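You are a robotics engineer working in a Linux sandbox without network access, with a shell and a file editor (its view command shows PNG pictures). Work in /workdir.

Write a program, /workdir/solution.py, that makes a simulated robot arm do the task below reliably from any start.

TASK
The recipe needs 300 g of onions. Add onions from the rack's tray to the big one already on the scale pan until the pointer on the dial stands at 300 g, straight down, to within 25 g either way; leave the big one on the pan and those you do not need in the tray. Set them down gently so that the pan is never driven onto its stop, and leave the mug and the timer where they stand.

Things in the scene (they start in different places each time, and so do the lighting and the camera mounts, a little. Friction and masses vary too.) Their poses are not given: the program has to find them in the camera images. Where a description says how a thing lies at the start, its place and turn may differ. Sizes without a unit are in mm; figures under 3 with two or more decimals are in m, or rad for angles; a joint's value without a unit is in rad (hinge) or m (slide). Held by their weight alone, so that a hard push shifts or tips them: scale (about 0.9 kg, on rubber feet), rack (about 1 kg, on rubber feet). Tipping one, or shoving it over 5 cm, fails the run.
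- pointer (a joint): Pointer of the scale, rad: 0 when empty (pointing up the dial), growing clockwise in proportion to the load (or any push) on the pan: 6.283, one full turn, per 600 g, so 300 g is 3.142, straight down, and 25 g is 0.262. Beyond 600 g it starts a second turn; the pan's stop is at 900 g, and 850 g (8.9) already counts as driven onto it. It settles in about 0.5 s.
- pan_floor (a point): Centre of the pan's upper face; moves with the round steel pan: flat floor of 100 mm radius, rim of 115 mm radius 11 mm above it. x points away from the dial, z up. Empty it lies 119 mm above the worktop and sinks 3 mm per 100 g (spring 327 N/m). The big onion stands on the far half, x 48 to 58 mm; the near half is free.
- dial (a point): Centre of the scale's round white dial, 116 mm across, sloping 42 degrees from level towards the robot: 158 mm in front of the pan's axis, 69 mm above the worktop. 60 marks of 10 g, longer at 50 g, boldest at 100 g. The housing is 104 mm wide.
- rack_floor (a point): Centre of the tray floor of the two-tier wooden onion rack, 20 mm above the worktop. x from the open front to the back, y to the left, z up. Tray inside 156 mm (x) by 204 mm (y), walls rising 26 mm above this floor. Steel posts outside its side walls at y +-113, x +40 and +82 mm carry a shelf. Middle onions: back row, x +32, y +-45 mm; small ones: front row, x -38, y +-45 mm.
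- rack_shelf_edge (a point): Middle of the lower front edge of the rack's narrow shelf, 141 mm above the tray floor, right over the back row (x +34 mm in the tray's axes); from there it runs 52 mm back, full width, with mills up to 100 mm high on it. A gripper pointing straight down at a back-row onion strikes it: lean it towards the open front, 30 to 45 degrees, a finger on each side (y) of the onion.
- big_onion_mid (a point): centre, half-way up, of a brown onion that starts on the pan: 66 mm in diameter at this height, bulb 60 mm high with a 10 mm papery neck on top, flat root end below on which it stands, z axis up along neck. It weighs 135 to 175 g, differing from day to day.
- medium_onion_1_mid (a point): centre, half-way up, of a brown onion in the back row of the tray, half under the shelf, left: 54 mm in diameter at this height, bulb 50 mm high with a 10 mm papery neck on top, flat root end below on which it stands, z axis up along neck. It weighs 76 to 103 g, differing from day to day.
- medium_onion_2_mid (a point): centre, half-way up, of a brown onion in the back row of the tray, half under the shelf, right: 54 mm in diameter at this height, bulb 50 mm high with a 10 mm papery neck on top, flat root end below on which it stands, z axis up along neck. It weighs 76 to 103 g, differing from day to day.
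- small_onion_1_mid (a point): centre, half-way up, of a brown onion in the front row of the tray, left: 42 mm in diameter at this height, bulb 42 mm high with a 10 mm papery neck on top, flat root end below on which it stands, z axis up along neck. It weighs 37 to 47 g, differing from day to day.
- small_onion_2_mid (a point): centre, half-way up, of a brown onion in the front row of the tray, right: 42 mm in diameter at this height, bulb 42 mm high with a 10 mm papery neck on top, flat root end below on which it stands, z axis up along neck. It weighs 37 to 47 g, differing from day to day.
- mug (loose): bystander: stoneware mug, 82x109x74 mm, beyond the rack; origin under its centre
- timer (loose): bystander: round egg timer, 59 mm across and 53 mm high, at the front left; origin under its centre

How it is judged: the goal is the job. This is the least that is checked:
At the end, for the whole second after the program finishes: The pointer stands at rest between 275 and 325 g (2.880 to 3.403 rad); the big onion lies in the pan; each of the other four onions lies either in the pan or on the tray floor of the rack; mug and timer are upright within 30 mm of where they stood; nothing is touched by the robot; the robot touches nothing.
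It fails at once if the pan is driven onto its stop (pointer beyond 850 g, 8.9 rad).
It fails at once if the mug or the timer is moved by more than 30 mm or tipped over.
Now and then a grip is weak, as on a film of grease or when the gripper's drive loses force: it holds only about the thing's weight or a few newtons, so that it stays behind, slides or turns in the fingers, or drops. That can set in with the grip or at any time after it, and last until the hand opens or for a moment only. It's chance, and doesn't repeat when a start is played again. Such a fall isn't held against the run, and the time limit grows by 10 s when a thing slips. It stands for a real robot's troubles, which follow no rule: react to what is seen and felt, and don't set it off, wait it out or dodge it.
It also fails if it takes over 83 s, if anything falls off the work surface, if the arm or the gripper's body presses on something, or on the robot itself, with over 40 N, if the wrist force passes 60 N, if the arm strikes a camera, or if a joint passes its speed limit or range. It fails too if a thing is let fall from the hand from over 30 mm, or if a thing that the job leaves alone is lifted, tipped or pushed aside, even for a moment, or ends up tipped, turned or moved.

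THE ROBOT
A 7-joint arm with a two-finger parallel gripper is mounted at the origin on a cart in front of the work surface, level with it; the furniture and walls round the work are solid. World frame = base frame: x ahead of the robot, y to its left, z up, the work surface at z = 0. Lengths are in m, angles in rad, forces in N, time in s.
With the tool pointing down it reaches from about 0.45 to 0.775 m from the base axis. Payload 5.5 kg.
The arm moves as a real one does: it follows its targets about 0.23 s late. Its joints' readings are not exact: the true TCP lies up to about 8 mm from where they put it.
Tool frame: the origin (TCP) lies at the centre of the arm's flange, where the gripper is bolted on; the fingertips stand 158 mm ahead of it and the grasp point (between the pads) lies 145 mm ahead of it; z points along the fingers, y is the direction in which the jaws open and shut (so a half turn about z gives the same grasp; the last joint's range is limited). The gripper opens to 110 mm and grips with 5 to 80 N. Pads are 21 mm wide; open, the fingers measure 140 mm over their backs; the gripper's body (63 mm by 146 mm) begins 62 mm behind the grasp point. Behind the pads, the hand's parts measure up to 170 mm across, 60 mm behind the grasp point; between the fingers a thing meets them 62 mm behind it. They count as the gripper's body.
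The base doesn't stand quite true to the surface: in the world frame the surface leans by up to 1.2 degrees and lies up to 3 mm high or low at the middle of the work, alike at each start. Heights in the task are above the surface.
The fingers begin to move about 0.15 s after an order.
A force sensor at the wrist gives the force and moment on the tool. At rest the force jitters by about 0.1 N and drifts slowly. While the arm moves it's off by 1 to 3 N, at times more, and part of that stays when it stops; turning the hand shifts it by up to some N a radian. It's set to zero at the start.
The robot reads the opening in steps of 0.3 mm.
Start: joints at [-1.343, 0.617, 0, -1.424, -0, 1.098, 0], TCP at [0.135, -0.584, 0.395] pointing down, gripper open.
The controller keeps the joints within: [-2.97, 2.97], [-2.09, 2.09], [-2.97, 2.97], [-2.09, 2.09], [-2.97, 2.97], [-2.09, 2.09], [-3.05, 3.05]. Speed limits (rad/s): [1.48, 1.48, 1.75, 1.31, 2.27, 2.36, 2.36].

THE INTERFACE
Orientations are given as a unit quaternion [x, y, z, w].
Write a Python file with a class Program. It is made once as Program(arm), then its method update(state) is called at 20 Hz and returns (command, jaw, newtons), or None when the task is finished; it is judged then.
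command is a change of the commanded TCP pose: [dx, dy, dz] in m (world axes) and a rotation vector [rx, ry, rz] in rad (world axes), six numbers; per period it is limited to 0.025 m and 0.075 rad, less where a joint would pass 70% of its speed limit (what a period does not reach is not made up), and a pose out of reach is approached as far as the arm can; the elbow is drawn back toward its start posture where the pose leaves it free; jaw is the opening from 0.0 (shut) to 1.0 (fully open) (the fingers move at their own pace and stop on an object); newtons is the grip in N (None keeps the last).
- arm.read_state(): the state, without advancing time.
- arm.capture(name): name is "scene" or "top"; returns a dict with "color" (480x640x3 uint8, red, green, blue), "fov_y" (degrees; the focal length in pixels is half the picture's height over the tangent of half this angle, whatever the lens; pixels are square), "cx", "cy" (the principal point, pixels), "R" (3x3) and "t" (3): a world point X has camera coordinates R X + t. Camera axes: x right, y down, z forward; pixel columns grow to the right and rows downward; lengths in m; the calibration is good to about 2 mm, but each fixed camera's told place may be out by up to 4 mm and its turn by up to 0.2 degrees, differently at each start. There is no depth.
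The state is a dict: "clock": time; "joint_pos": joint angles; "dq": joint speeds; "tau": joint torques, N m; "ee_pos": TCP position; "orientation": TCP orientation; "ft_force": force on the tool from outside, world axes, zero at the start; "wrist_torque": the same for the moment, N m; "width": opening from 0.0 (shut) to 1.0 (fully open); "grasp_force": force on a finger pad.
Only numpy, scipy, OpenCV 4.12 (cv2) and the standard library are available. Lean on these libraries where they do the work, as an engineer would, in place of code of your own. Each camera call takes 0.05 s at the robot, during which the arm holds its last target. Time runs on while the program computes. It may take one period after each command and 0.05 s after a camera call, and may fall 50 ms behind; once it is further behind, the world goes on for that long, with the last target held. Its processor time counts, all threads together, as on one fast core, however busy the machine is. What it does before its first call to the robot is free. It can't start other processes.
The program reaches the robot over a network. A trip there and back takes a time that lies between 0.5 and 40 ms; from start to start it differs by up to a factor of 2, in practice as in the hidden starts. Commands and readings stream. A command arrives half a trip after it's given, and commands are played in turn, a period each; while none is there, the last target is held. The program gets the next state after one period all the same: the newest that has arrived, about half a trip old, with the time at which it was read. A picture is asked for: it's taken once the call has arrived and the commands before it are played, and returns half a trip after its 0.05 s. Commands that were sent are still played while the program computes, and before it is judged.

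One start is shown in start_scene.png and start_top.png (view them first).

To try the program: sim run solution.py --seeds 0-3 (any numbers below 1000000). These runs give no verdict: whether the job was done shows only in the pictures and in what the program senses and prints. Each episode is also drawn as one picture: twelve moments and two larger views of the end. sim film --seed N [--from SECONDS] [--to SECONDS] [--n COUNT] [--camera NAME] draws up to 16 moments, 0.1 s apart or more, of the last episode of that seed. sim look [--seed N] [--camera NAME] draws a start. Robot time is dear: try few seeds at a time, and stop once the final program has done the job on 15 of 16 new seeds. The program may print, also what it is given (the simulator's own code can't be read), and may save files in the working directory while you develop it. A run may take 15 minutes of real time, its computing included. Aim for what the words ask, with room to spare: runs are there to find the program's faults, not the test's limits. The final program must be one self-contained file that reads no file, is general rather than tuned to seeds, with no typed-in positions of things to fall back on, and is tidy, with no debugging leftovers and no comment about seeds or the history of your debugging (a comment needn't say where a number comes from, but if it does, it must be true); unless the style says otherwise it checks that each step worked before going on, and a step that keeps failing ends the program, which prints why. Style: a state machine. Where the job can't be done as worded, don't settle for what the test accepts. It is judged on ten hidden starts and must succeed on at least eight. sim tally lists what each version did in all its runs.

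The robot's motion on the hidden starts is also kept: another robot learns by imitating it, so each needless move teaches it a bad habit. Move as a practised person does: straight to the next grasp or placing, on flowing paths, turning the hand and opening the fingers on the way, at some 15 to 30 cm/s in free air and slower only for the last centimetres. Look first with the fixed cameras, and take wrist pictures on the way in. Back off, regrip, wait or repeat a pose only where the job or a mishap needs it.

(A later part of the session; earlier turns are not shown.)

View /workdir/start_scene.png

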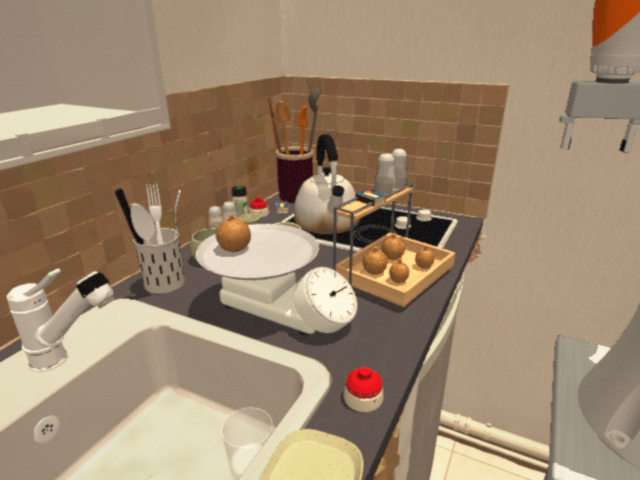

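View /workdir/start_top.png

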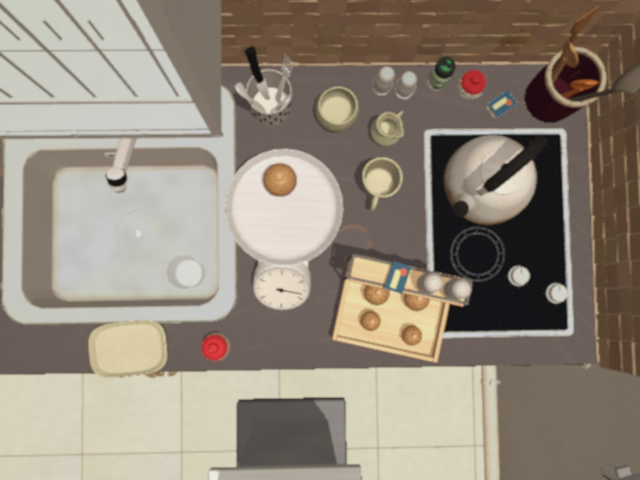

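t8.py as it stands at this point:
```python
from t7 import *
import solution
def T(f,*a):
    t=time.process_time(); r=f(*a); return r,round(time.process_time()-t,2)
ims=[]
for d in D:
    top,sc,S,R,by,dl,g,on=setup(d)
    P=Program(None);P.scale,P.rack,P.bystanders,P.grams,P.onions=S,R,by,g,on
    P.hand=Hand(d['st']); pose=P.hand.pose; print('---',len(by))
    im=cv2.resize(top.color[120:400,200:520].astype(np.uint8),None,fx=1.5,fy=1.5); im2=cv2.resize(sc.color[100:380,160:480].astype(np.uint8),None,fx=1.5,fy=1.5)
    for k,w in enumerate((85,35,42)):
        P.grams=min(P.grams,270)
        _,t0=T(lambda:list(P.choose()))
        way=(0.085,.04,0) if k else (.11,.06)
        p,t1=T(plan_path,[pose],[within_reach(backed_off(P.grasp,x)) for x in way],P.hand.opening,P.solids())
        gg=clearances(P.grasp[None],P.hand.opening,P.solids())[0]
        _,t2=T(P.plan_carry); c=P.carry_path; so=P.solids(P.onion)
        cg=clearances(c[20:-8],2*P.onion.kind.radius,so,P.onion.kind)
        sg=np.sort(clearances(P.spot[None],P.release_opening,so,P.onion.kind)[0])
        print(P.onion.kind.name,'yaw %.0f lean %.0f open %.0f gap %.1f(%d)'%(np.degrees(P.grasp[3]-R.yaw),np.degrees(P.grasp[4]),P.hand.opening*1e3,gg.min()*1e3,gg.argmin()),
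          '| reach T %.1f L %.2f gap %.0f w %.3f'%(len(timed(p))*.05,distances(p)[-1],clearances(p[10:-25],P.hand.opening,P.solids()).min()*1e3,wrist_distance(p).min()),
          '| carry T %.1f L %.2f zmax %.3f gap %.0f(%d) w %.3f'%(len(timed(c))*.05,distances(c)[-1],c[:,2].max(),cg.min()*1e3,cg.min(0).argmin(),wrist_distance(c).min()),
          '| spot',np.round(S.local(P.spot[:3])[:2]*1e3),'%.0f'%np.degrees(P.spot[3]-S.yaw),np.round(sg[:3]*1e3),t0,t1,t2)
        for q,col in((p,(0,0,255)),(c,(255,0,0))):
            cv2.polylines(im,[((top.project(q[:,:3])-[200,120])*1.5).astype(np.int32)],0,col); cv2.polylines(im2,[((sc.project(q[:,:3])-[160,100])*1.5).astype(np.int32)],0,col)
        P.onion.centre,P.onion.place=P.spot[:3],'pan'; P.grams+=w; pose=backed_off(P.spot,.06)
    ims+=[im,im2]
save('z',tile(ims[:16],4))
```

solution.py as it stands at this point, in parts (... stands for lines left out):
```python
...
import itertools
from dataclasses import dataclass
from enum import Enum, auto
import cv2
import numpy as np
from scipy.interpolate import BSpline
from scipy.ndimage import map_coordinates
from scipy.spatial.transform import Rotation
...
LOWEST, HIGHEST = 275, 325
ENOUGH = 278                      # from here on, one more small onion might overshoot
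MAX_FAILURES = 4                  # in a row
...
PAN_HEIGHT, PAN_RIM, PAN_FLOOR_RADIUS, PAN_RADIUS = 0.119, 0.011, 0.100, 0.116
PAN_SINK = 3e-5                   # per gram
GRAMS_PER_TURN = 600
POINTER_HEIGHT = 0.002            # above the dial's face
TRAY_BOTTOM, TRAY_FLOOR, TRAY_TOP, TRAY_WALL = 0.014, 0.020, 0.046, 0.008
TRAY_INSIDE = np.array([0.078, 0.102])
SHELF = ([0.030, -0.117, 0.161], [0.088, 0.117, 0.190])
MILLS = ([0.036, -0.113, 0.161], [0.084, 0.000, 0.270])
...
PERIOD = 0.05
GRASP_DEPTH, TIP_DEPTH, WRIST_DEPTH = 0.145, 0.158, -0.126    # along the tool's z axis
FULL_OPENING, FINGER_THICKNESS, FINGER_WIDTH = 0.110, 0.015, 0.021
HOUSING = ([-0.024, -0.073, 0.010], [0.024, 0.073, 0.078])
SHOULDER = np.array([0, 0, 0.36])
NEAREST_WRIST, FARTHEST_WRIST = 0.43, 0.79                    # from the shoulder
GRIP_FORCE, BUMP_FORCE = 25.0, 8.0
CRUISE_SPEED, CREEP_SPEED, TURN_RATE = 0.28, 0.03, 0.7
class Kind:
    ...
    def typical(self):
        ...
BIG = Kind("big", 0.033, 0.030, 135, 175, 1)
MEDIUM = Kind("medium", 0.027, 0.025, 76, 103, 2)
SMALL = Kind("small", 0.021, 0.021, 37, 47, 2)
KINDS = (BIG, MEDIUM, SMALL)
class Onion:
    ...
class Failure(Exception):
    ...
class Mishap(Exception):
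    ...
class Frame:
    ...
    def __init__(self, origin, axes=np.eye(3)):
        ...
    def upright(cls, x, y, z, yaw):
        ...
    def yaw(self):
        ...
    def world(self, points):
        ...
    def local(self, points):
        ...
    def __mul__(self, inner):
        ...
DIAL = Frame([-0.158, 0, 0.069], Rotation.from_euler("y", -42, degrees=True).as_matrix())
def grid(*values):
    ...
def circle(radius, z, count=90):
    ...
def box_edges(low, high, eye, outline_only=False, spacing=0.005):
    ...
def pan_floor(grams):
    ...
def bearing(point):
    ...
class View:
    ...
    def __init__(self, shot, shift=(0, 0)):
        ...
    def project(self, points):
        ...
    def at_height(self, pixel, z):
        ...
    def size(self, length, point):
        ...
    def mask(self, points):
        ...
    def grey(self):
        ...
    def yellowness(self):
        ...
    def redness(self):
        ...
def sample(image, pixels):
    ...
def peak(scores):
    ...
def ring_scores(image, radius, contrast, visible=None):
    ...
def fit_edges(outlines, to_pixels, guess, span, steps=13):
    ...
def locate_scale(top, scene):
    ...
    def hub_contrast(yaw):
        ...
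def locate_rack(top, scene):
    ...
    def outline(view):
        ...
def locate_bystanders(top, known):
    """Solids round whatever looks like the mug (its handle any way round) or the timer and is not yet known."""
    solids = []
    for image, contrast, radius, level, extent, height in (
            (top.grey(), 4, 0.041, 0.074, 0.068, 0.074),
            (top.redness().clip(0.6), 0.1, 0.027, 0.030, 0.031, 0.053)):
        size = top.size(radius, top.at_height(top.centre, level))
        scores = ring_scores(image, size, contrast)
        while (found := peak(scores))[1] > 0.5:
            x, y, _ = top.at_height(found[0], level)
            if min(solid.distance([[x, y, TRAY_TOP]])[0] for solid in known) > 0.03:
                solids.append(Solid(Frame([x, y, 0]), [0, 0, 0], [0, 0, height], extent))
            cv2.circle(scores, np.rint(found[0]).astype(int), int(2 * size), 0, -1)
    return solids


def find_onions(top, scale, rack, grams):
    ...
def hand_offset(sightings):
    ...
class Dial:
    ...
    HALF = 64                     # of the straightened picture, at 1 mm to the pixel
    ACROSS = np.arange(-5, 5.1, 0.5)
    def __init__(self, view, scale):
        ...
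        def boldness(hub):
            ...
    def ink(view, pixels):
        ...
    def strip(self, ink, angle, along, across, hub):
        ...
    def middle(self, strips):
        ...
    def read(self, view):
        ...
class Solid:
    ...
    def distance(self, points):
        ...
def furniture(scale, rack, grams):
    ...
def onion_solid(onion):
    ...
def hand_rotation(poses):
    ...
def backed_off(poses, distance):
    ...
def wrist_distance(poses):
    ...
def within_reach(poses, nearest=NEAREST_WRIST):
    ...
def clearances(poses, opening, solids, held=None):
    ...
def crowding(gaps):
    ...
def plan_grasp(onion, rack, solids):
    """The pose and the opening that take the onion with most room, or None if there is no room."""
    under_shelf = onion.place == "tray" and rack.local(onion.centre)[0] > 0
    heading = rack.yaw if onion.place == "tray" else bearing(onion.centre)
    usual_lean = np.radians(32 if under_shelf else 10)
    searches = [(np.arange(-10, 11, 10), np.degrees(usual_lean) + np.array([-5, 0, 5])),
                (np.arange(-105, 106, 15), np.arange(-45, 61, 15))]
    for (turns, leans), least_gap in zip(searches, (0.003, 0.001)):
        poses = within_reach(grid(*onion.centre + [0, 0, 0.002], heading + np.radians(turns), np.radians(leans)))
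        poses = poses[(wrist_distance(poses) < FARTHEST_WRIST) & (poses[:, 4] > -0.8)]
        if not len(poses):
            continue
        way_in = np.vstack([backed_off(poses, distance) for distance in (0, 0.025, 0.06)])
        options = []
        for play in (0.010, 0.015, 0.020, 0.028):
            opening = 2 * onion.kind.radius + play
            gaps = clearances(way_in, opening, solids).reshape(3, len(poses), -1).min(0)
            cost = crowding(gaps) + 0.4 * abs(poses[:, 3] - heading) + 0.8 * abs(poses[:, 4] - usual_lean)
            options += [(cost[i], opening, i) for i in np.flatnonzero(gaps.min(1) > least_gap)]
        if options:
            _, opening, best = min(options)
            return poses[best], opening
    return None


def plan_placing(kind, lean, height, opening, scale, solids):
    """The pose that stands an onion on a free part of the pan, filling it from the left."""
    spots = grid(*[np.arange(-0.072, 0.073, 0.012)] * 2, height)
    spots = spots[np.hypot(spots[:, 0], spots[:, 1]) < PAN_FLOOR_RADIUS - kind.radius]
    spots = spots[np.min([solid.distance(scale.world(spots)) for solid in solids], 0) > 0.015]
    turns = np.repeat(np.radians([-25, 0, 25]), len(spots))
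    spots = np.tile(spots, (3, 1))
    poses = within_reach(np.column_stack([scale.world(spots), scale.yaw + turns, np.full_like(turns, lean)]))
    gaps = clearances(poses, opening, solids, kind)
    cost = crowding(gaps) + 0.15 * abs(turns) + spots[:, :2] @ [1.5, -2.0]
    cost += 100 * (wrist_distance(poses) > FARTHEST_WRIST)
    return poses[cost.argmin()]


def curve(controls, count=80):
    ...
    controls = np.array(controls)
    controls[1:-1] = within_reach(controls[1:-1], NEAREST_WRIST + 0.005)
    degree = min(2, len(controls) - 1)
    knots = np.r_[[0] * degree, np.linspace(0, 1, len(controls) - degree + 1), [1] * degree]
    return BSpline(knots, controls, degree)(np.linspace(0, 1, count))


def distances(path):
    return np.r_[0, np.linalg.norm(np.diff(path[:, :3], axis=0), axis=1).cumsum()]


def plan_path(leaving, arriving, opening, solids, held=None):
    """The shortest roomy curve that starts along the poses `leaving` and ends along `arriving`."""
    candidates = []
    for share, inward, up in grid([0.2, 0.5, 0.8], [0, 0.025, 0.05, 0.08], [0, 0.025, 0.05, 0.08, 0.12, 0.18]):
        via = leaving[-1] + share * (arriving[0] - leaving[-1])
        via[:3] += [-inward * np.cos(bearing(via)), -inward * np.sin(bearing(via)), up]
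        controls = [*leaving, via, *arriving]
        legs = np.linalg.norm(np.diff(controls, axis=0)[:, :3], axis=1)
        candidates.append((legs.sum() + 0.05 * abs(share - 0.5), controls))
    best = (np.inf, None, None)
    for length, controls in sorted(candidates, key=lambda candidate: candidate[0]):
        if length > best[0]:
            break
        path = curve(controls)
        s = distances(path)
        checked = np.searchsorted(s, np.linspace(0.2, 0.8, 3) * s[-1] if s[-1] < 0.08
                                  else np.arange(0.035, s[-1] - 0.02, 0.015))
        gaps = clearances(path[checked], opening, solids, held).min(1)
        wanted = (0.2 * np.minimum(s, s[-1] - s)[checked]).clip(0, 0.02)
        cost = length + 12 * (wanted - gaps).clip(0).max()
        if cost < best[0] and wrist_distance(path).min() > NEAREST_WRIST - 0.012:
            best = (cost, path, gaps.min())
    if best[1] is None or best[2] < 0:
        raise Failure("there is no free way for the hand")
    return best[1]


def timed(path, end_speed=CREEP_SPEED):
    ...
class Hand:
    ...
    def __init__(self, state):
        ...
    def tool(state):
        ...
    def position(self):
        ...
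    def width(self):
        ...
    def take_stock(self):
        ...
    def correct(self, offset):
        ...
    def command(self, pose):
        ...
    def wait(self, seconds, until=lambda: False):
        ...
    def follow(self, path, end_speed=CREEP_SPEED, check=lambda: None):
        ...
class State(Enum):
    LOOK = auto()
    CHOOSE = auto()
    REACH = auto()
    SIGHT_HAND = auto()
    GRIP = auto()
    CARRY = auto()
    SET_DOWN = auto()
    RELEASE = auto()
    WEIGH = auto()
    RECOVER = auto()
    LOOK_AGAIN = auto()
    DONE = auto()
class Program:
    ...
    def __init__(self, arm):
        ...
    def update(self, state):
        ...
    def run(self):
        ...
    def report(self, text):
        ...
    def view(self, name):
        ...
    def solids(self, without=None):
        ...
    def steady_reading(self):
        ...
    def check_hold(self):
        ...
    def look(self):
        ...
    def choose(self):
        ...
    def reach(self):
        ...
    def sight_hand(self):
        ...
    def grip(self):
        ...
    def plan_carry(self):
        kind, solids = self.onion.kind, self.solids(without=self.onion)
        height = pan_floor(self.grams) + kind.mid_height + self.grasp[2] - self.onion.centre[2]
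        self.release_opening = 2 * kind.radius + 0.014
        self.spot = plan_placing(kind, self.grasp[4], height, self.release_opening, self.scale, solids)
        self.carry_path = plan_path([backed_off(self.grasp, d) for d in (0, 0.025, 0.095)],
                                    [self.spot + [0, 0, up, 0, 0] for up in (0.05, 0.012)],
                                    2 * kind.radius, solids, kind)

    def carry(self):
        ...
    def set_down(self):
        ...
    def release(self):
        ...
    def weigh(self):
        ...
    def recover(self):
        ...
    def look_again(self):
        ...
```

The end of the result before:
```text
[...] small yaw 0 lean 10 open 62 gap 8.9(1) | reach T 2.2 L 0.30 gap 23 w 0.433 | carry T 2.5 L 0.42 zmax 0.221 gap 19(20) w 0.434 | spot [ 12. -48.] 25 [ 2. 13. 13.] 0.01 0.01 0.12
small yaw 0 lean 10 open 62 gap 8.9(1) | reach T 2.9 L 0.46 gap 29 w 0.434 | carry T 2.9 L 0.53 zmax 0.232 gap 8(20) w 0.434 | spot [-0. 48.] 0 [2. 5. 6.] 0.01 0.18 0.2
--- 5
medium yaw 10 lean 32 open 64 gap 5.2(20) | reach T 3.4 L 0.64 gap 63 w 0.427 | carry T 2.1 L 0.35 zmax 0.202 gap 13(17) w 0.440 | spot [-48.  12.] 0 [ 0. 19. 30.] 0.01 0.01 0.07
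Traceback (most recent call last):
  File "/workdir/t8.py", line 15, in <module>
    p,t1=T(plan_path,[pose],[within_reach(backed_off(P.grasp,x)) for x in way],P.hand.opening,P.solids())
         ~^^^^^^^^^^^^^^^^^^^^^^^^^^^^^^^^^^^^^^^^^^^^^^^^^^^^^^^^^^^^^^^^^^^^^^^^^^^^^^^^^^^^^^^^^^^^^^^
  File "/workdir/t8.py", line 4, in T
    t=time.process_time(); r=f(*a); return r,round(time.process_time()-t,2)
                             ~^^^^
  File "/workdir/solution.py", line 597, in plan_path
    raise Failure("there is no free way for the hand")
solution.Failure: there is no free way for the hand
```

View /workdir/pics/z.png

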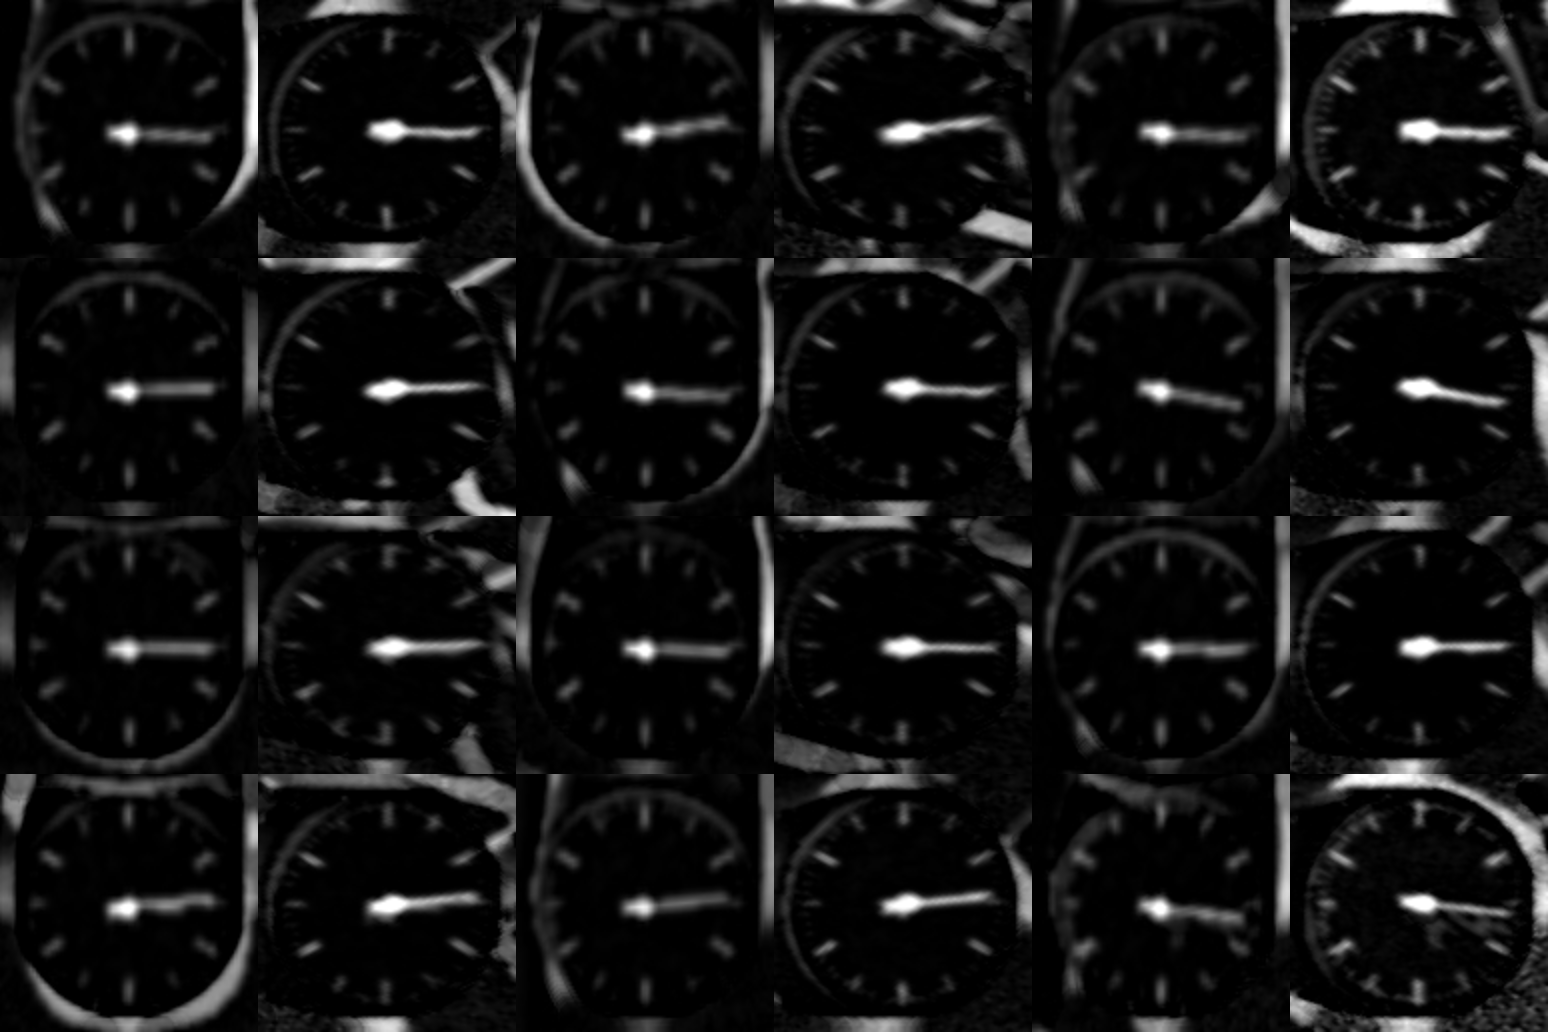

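```bash
cd /workdir; python3 - <<'E'
s=open('solution.py').read()
a=s.index("def plan_placing"); b=s.index("def distances")
s=s[:a]+'''def plan_placing(kind, number, lean, height, opening, scale, solids):
    """The pose that stands an onion on a free part of the pan. They go round its near half from the left."""
    angle = np.radians(118 + 75 * number)
    usual = 0.057 * np.array([np.cos(angle), np.sin(angle)])
    spots = grid(*[np.arange(-0.072, 0.073, 0.009)] * 2, height)
    spots = spots[np.hypot(spots[:, 0], spots[:, 1]) < PAN_FLOOR_RADIUS - kind.radius]
    room = np.min([solid.distance(scale.world(spots)) for solid in solids], 0).clip(0, kind.mid_height)
    spots = spots[np.argsort(np.linalg.norm(spots[:, :2] - usual, axis=1) - 20 * room)[:60]]
    turns = np.repeat(np.radians([-20, 0, 20]), len(spots))
    spots = np.tile(spots, (3, 1))
    poses = within_reach(np.column_stack([scale.world(spots), scale.yaw + turns, np.full_like(turns, lean)]))
    cost = (crowding(clearances(poses, opening, solids, kind)) + 0.2 * abs(turns)
            + 15 * np.linalg.norm(spots[:, :2] - usual, axis=1) + 100 * (wrist_distance(poses) > FARTHEST_WRIST))
    return poses[cost.argmin()]


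def curve(controls, count=80):
    """A smooth run of poses from the first control pose to the last, rounding those between."""
    controls = np.array(controls)
    controls[1:-1] = within_reach(controls[1:-1], NEAREST_WRIST + 0.005)
    degree = min(2, len(controls) - 1)
    knots = np.r_[[0] * degree, np.linspace(0, 1, len(controls) - degree + 1), [1] * degree]
    return within_reach(BSpline(knots, controls, degree)(np.linspace(0, 1, count)), NEAREST_WRIST - 0.003)


'''+s[b:]
s=s.replace("self.spot = plan_placing(kind, self.grasp[4], height, self.release_opening, self.scale, solids)",
"""added = sum(onion.place == "pan" and onion.kind is not BIG for onion in self.onions)
        self.spot = plan_placing(kind, added, self.grasp[4], height, self.release_opening, self.scale, solids)""")
s=s.replace("(0.010, 0.015, 0.020, 0.028)","(0.010, 0.013, 0.016, 0.021, 0.028)")
s=s.replace("if cost < best[0] and wrist_distance(path).min() > NEAREST_WRIST - 0.012:","if cost < best[0]:").replace("if best[1] is None or best[2] < 0:","if best[2] < 0:")
open('solution.py','w').write(s)
s=open('t8.py').read()
s=s.replace("print('---',len(by))","print('---',[tuple(b.frame.origin[:2].round(2).tolist()) for b in by])")
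open('t8.py','w').write(s)
E
python3 t8.py
```

```text
--- [(0.75, -0.22), (0.9, -0.12), (0.55, 0.17), (0.76, -0.38), (0.9, 0.02), (0.96, 0.57), (0.39, 0.17), (0.96, -0.41)]
medium yaw 0 lean 37 open 67 gap 6.7(21) | reach T 3.2 L 0.59 gap 58 w 0.427 | carry T 2.5 L 0.43 zmax 0.187 gap 16(21) w 0.427 | spot [-27.  45.] -20 [-0. 17. 19.] 0.01 0.0 0.07
small yaw 0 lean 10 open 63 gap 8.9(1) | reach T 2.7 L 0.40 gap 22 w 0.448 | carry T 2.2 L 0.36 zmax 0.175 gap 27(5) w 0.457 | spot [-63. -18.] 20 [ 2. 18. 19.] 0.01 0.0 0.02
small yaw 0 lean 10 open 63 gap 8.9(1) | reach T 2.8 L 0.42 gap 33 w 0.449 | carry T 2.7 L 0.50 zmax 0.250 gap 20(5) w 0.485 | spot [ -0. -54.] 0 [ 2. 12. 18.] 0.01 0.04 0.12
--- [(0.89, -0.12), (0.72, -0.21), (0.78, -0.41), (0.54, 0.17), (0.72, -0.48), (0.4, 0.15), (0.96, -0.41)]
medium yaw 0 lean 32 open 67 gap 6.7(21) | reach T 3.3 L 0.62 gap 58 w 0.427 | carry T 2.2 L 0.36 zmax 0.187 gap 13(20) w 0.430 | spot [-27.  45.] -20 [-0. 17. 20.] 0.01 0.0 0.02
small yaw 0 lean 10 open 63 gap 8.9(1) | reach T 2.3 L 0.34 gap 25 w 0.462 | carry T 2.2 L 0.29 zmax 0.175 gap 22(10) w 0.480 | spot [-63. -18.] 20 [ 2. 18. 19.] 0.01 0.01 0.01
small yaw 0 lean 10 open 63 gap 8.9(1) | reach T 2.5 L 0.34 gap 27 w 0.484 | carry T 2.5 L 0.42 zmax 0.210 gap 22(19) w 0.484 | spot [ -9. -45.] 0 [ 2. 15. 15.] 0.01 0.0 0.08
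--- [(0.9, -0.12), (0.74, -0.24), (0.76, -0.38), (0.42, 0.19), (0.96, -0.41)]
medium yaw 0 lean 32 open 64 gap 5.2(19) | reach T 3.5 L 0.65 gap 51 w 0.427 | carry T 2.2 L 0.38 zmax 0.202 gap 16(18) w 0.456 | spot [-27.  45.] -20 [-0. 17. 19.] 0.01 0.0 0.02
small yaw 0 lean 10 open 63 gap 8.9(1) | reach T 2.3 L 0.34 gap 23 w 0.483 | carry T 2.2 L 0.28 zmax 0.175 gap 20(10) w 0.508 | spot [-63. -18.] 20 [ 2. 18. 19.] 0.01 0.01 0.01
small yaw 0 lean 10 open 63 gap 8.9(1) | reach T 2.5 L 0.34 gap 34 w 0.488 | carry T 2.2 L 0.36 zmax 0.175 gap 21(17) w 0.489 | spot [ -9. -45.] 0 [ 2. 17. 18.] 0.01 0.0 0.01
--- [(0.9, -0.12), (0.7, -0.21), (0.79, -0.42), (0.54, 0.17), (0.41, 0.19), (0.96, -0.42)]
medium yaw 0 lean 32 open 64 gap 5.2(18) | reach T 3.2 L 0.58 gap 50 w 0.427 | carry T 2.2 L 0.37 zmax 0.188 gap 19(20) w 0.430 | spot [-27.  45.] -20 [ 0. 17. 20.] 0.01 0.0 0.02
small yaw 0 lean 10 open 58 gap 8.3(21) | reach T 2.4 L 0.33 gap 24 w 0.435 | carry T 2.4 L 0.29 zmax 0.175 gap 24(10) w 0.446 | spot [-63. -18.] 20 [ 2. 18. 19.] 0.01 0.0 0.01
small yaw 0 lean 10 open 63 gap 8.9(1) | reach T 2.6 L 0.35 gap 30 w 0.448 | carry T 2.7 L 0.47 zmax 0.250 gap 22(6) w 0.450 | spot [ -0. -54.] 20 [ 2. 12. 14.] 0.01 0.0 0.1
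--- [(0.89, -0.12), (0.72, -0.24), (0.78, -0.42), (0.89, 0.02), (0.72, -0.48), (0.41, 0.16)]
medium yaw 0 lean 32 open 64 gap 5.2(21) | reach T 3.5 L 0.65 gap 54 w 0.427 | carry T 2.2 L 0.37 zmax 0.188 gap 13(17) w 0.451 | spot [-27.  45.] -20 [-0. 17. 19.] 0.01 0.0 0.02
small yaw 0 lean 10 open 58 gap 8.3(17) | reach T 2.4 L 0.34 gap 27 w 0.504 | carry T 2.2 L 0.29 zmax 0.175 gap 23(10) w 0.508 | spot [-63. -18.] 20 [ 2. 18. 19.] 0.01 0.01 0.01
small yaw 0 lean 10 open 63 gap 8.9(1) | reach T 2.5 L 0.36 gap 34 w 0.486 | carry T 2.5 L 0.41 zmax 0.193 gap 19(17) w 0.486 | spot [ -0. -54.] 20 [ 2. 12. 18.] 0.01 0.0 0.07
--- [(0.89, -0.12), (0.74, -0.22), (0.78, -0.41), (0.7, -0.47), (0.4, 0.12), (0.96, -0.41)]
medium yaw 0 lean 32 open 64 gap 5.2(20) | reach T 3.3 L 0.62 gap 48 w 0.427 | carry T 2.4 L 0.40 zmax 0.188 gap 15(17) w 0.433 | spot [-27.  45.] -20 [-0. 17. 19.] 0.01 0.0 0.02
small yaw 0 lean 10 open 63 gap 8.9(1) | reach T 2.5 L 0.37 gap 22 w 0.454 | carry T 2.4 L 0.33 zmax 0.175 gap 28(10) w 0.455 | spot [-63. -18.] 20 [ 2. 18. 18.] 0.01 0.0 0.01
small yaw 0 lean 10 open 70 gap 8.9(1) | reach T 2.6 L 0.38 gap 30 w 0.438 | carry T 2.6 L 0.45 zmax 0.193 gap 20(17) w 0.439 | spot [ -0. -54.] 0 [ 2. 12. 18.] 0.01 0.01 0.07
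--- [(0.9, -0.12), (0.73, -0.18), (0.79, -0.42), (0.71, -0.48), (0.4, 0.15), (0.96, -0.42)]
medium yaw 0 lean 28 open 67 gap 6.7(21) | reach T 3.2 L 0.58 gap 51 w 0.427 | carry T 2.3 L 0.39 zmax 0.188 gap 16(17) w 0.430 | spot [-27.  45.] -20 [-0. 17. 20.] 0.01 0.0 0.03
small yaw 0 lean 10 open 63 gap 8.9(1) | reach T 2.4 L 0.34 gap 23 w 0.434 | carry T 2.3 L 0.32 zmax 0.175 gap 21(5) w 0.434 | spot [-63. -18.] 20 [ 2. 18. 19.] 0.01 0.0 0.02
small yaw 0 lean 10 open 63 gap 8.9(1) | reach T 2.6 L 0.39 gap 18 w 0.431 | carry T 2.7 L 0.49 zmax 0.250 gap 23(17) w 0.434 | spot [ -0. -54.] 20 [ 2. 12. 18.] 0.01 0.07 0.11
--- [(0.9, -0.12), (0.75, -0.21), (0.78, -0.41), (0.73, -0.49), (0.4, 0.1)]
medium yaw 10 lean 32 open 67 gap 6.7(20) | reach T 3.4 L 0.64 gap 63 w 0.427 | carry T 2.2 L 0.38 zmax 0.202 gap 13(17) w 0.436 | spot [-27.  45.] -20 [ 0. 17. 19.] 0.01 0.0 0.04
small yaw 30 lean 15 open 70 gap 8.7(1) | reach T 2.3 L 0.34 gap 20 w 0.451 | carry T 2.0 L 0.29 zmax 0.185 gap 27(19) w 0.499 | spot [-63. -18.] 20 [ 2. 18. 19.] 0.09 0.02 0.02
small yaw 0 lean 10 open 58 gap 8.3(16) | reach T 2.4 L 0.32 gap 32 w 0.487 | carry T 2.2 L 0.34 zmax 0.175 gap 23(16) w 0.512 | spot [ -9. -45.] 0 [ 2. 16. 17.] 0.01 0.0 0.01
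--- [(0.74, -0.22), (0.9, -0.12), (0.79, -0.41), (0.73, -0.48), (0.4, 0.09), (0.96, -0.41)]
medium yaw 0 lean 32 open 64 gap 5.2(18) | reach T 3.4 L 0.62 gap 63 w 0.427 | carry T 2.4 L 0.40 zmax 0.188 gap 16(20) w 0.428 | spot [-27.  45.] -20 [ 0. 17. 19.] 0.01 0.0 0.03
small yaw 0 lean 10 open 63 gap 8.9(1) | reach T 2.6 L 0.38 gap 25 w 0.455 | carry T 2.1 L 0.33 zmax 0.175 gap 29(5) w 0.474 | spot [-63. -18.] 20 [ 2. 18. 19.] 0.01 0.01 0.02
small yaw 0 lean 10 open 63 gap 8.9(1) | reach T 2.6 L 0.39 gap 29 w 0.474 | carry T 2.7 L 0.48 zmax 0.250 gap 24(6) w 0.495 | spot [ -0. -54.] 20 [ 2. 12. 18.] 0.01 0.01 0.1
--- [(0.9, -0.12), (0.72, -0.22), (0.79, -0.41), (0.71, -0.47), (0.97, 0.57), (0.46, -0.29), (0.41, 0.18), (0.96, -0.41)]
medium yaw 0 lean 27 open 64 gap 5.2(23) | reach T 3.2 L 0.59 gap 57 w 0.427 | carry T 2.5 L 0.42 zmax 0.180 gap 19(19) w 0.429 | spot [-27.  45.] -20 [ 0. 17. 20.] 0.01 0.0 0.06
small yaw 0 lean 10 open 52 gap 5.3(19) | reach T 2.7 L 0.40 gap 15 w 0.436 | carry T 2.2 L 0.36 zmax 0.175 gap 19(16) w 0.451 | spot [-63. -18.] 20 [ 2. 18. 19.] 0.01 0.04 0.02
Traceback (most recent call last):
  File "/workdir/t8.py", line 13, in <module>
    _,t0=T(lambda:list(P.choose()))
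         ~^^^^^^^^^^^^^^^^^^^^^^^^^
  File "/workdir/t8.py", line 4, in T
    t=time.process_time(); r=f(*a); return r,round(time.process_time()-t,2)
                             ~^^^^
  File "/workdir/t8.py", line 13, in <lambda>
    _,t0=T(lambda:list(P.choose()))
                  ~~~~^^^^^^^^^^^^
  File "/workdir/solution.py", line 784, in choose
    raise Failure("the onion on the worktop cannot be put on the pan" if strays
solution.Failure: no suitable onion can be grasped, the dial shows 263 g
```

```bash
cd /workdir; python3 - <<'E'
s=open('solution.py').read()
s=s.replace("if min(solid.distance([[x, y, TRAY_TOP]])[0] for solid in known) > 0.03:","if min(solid.distance([[x, y, 0.06]])[0] for solid in known) > 0.05:")
open('solution.py','w').write(s)
E
wc -l solution.py; python3 t8.py | tail -12 | cut -c1-220
cat > mkdev.py <<'E'
import sys
s=open('solution.py').read()
s+='''

import pickle, time
Base = Program
class Spy:
    def __init__(s, arm): s.arm=arm; s.shots=[]
    def read_state(s): return s.arm.read_state()
    def capture(s, n):
        a=s.arm.read_state(); c=s.arm.capture(n); s.shots.append((n,a,s.arm.read_state(),c,s.owner.now)); return c
_ho = hand_offset
def hand_offset(x):
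    r=_ho(x); print('   offset',np.round(r[0]*1e3,1),round(r[1],3)); return r
class Program(Base):
    def __init__(s, arm):
        super().__init__(Spy(arm)); s.arm.owner=s; s.log=[]; s.now=''
        for n in 'look choose reach sight_hand grip carry set_down release weigh recover look_again'.split():
            def w(f=getattr(s,n),n=n):
                s.now=n
                return (yield from f())
            setattr(s,n,w)
    def update(s, st):
        r=super().update(st)
        s.log.append((s.now,st,s.hand.pose.copy(),s.hand.position(),s.hand.opening))
        if r is None:
            pickle.dump((s.log,s.arm.shots),open('/workdir/ex/r%.4f.pkl'%s.arm.shots[0][3]['t'][1],'wb')); print('   file r%.4f'%s.arm.shots[0][3]['t'][1])
        return r
'''
if len(sys.argv)>1: s+=open(sys.argv[1]).read()
open('dev.py','w').write(s)
E
python3 mkdev.py; sim run dev.py --seeds 0-1
```

```text
901 solution.py
--- [(0.9, -0.12), (0.72, -0.22), (0.79, -0.41), (0.71, -0.47), (0.97, 0.57), (0.41, 0.18), (0.96, -0.41)]
medium yaw 0 lean 32 open 64 gap 5.2(22) | reach T 3.2 L 0.59 gap 64 w 0.427 | carry T 2.5 L 0.43 zmax 0.180 gap 15(18) w 0.429 | spot [-27.  45.] -20 [ 0. 17. 20.] 0.01 0.0 0.06
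small yaw 0 lean 10 open 58 gap 8.3(18) | reach T 2.7 L 0.40 gap 28 w 0.438 | carry T 2.2 L 0.36 zmax 0.175 gap 21(5) w 0.451 | spot [-63. -18.] 20 [ 2. 18. 19.] 0.01 0.01 0.02
small yaw 0 lean 10 open 63 gap 8.9(1) | reach T 2.8 L 0.44 gap 21 w 0.490 | carry T 2.8 L 0.52 zmax 0.249 gap 22(18) w 0.489 | spot [ -0. -54.] 20 [ 2. 12. 18.] 0.01 0.11 0.13
--- [(0.9, -0.12), (0.76, -0.18), (0.78, -0.41), (0.95, -0.24), (0.54, 0.17), (0.9, 0.02), (0.73, -0.48), (0.96, -0.41)]
medium yaw 0 lean 32 open 64 gap 5.2(20) | reach T 3.2 L 0.60 gap 63 w 0.427 | carry T 2.5 L 0.44 zmax 0.188 gap 19(20) w 0.427 | spot [-27.  45.] -20 [-0. 17. 20.] 0.01 0.0 0.06
small yaw 0 lean 10 open 58 gap 8.3(21) | reach T 2.7 L 0.40 gap 24 w 0.469 | carry T 2.2 L 0.36 zmax 0.175 gap 23(5) w 0.473 | spot [-63. -18.] 20 [ 2. 18. 19.] 0.01 0.0 0.02
small yaw 0 lean 10 open 63 gap 8.9(1) | reach T 2.8 L 0.43 gap 25 w 0.467 | carry T 2.8 L 0.51 zmax 0.249 gap 30(5) w 0.506 | spot [ -0. -54.] 0 [ 2. 12. 18.] 0.01 0.04 0.15
--- [(0.75, -0.25), (0.89, -0.12), (0.78, -0.42), (0.38, 0.19), (0.96, -0.41)]
medium yaw 0 lean 36 open 67 gap 6.7(18) | reach T 3.2 L 0.59 gap 52 w 0.427 | carry T 2.4 L 0.40 zmax 0.187 gap 11(18) w 0.427 | spot [-27.  45.] -20 [-0. 17. 19.] 0.01 0.0 0.05
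small yaw 0 lean 10 open 63 gap 8.9(1) | reach T 2.6 L 0.37 gap 22 w 0.434 | carry T 2.2 L 0.32 zmax 0.175 gap 26(10) w 0.451 | spot [-63. -18.] 20 [ 2. 18. 19.] 0.01 0.01 0.02
small yaw 0 lean 10 open 63 gap 8.9(1) | reach T 2.6 L 0.38 gap 34 w 0.436 | carry T 2.5 L 0.42 zmax 0.175 gap 22(18) w 0.436 | spot [ -0. -54.] 0 [ 2. 12. 18.] 0.02 0.01 0.03
seed 0: ran (14.86 s, 0.34 s of it while the program computed)
  peaks (forces smoothed over 0.04 s; joint_speed as a share of its limit): {'wrist_N': 7.07, 'joint_speed': 0.7}
  printed:
      0.4 s  5 onions seen, the dial shows 154 g
       offset [ 2.3 -3.4  2.3] 0.421
      9.2 s  medium onion added, the dial shows 255 g
     12.9 s  GRIP: the hand did not get to the onion
     13.4 s  giving up in LOOK_AGAIN: there is no free way for the hand
       file r0.5888
seed 1: ran (26.47 s, 0.38 s of it while the program computed)
  peaks (forces smoothed over 0.04 s; joint_speed as a share of its limit): {'wrist_N': 7.14, 'joint_speed': 0.68}
  printed:
      0.5 s  5 onions seen, the dial shows 140 g
       offset [-2.6 -0.3  0.3] 0.433
     10.0 s  medium onion added, the dial shows 228 g
     17.2 s  small onion added, the dial shows 263 g
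     25.1 s  small onion added, the dial shows 303 g
     25.1 s  done, the dial shows 303 g
       file r0.5576
seed 0 drawn, picture: /workdir/pics/film_15_0.png
seed 1 drawn, picture: /workdir/pics/film_15_1.png
2 run
```

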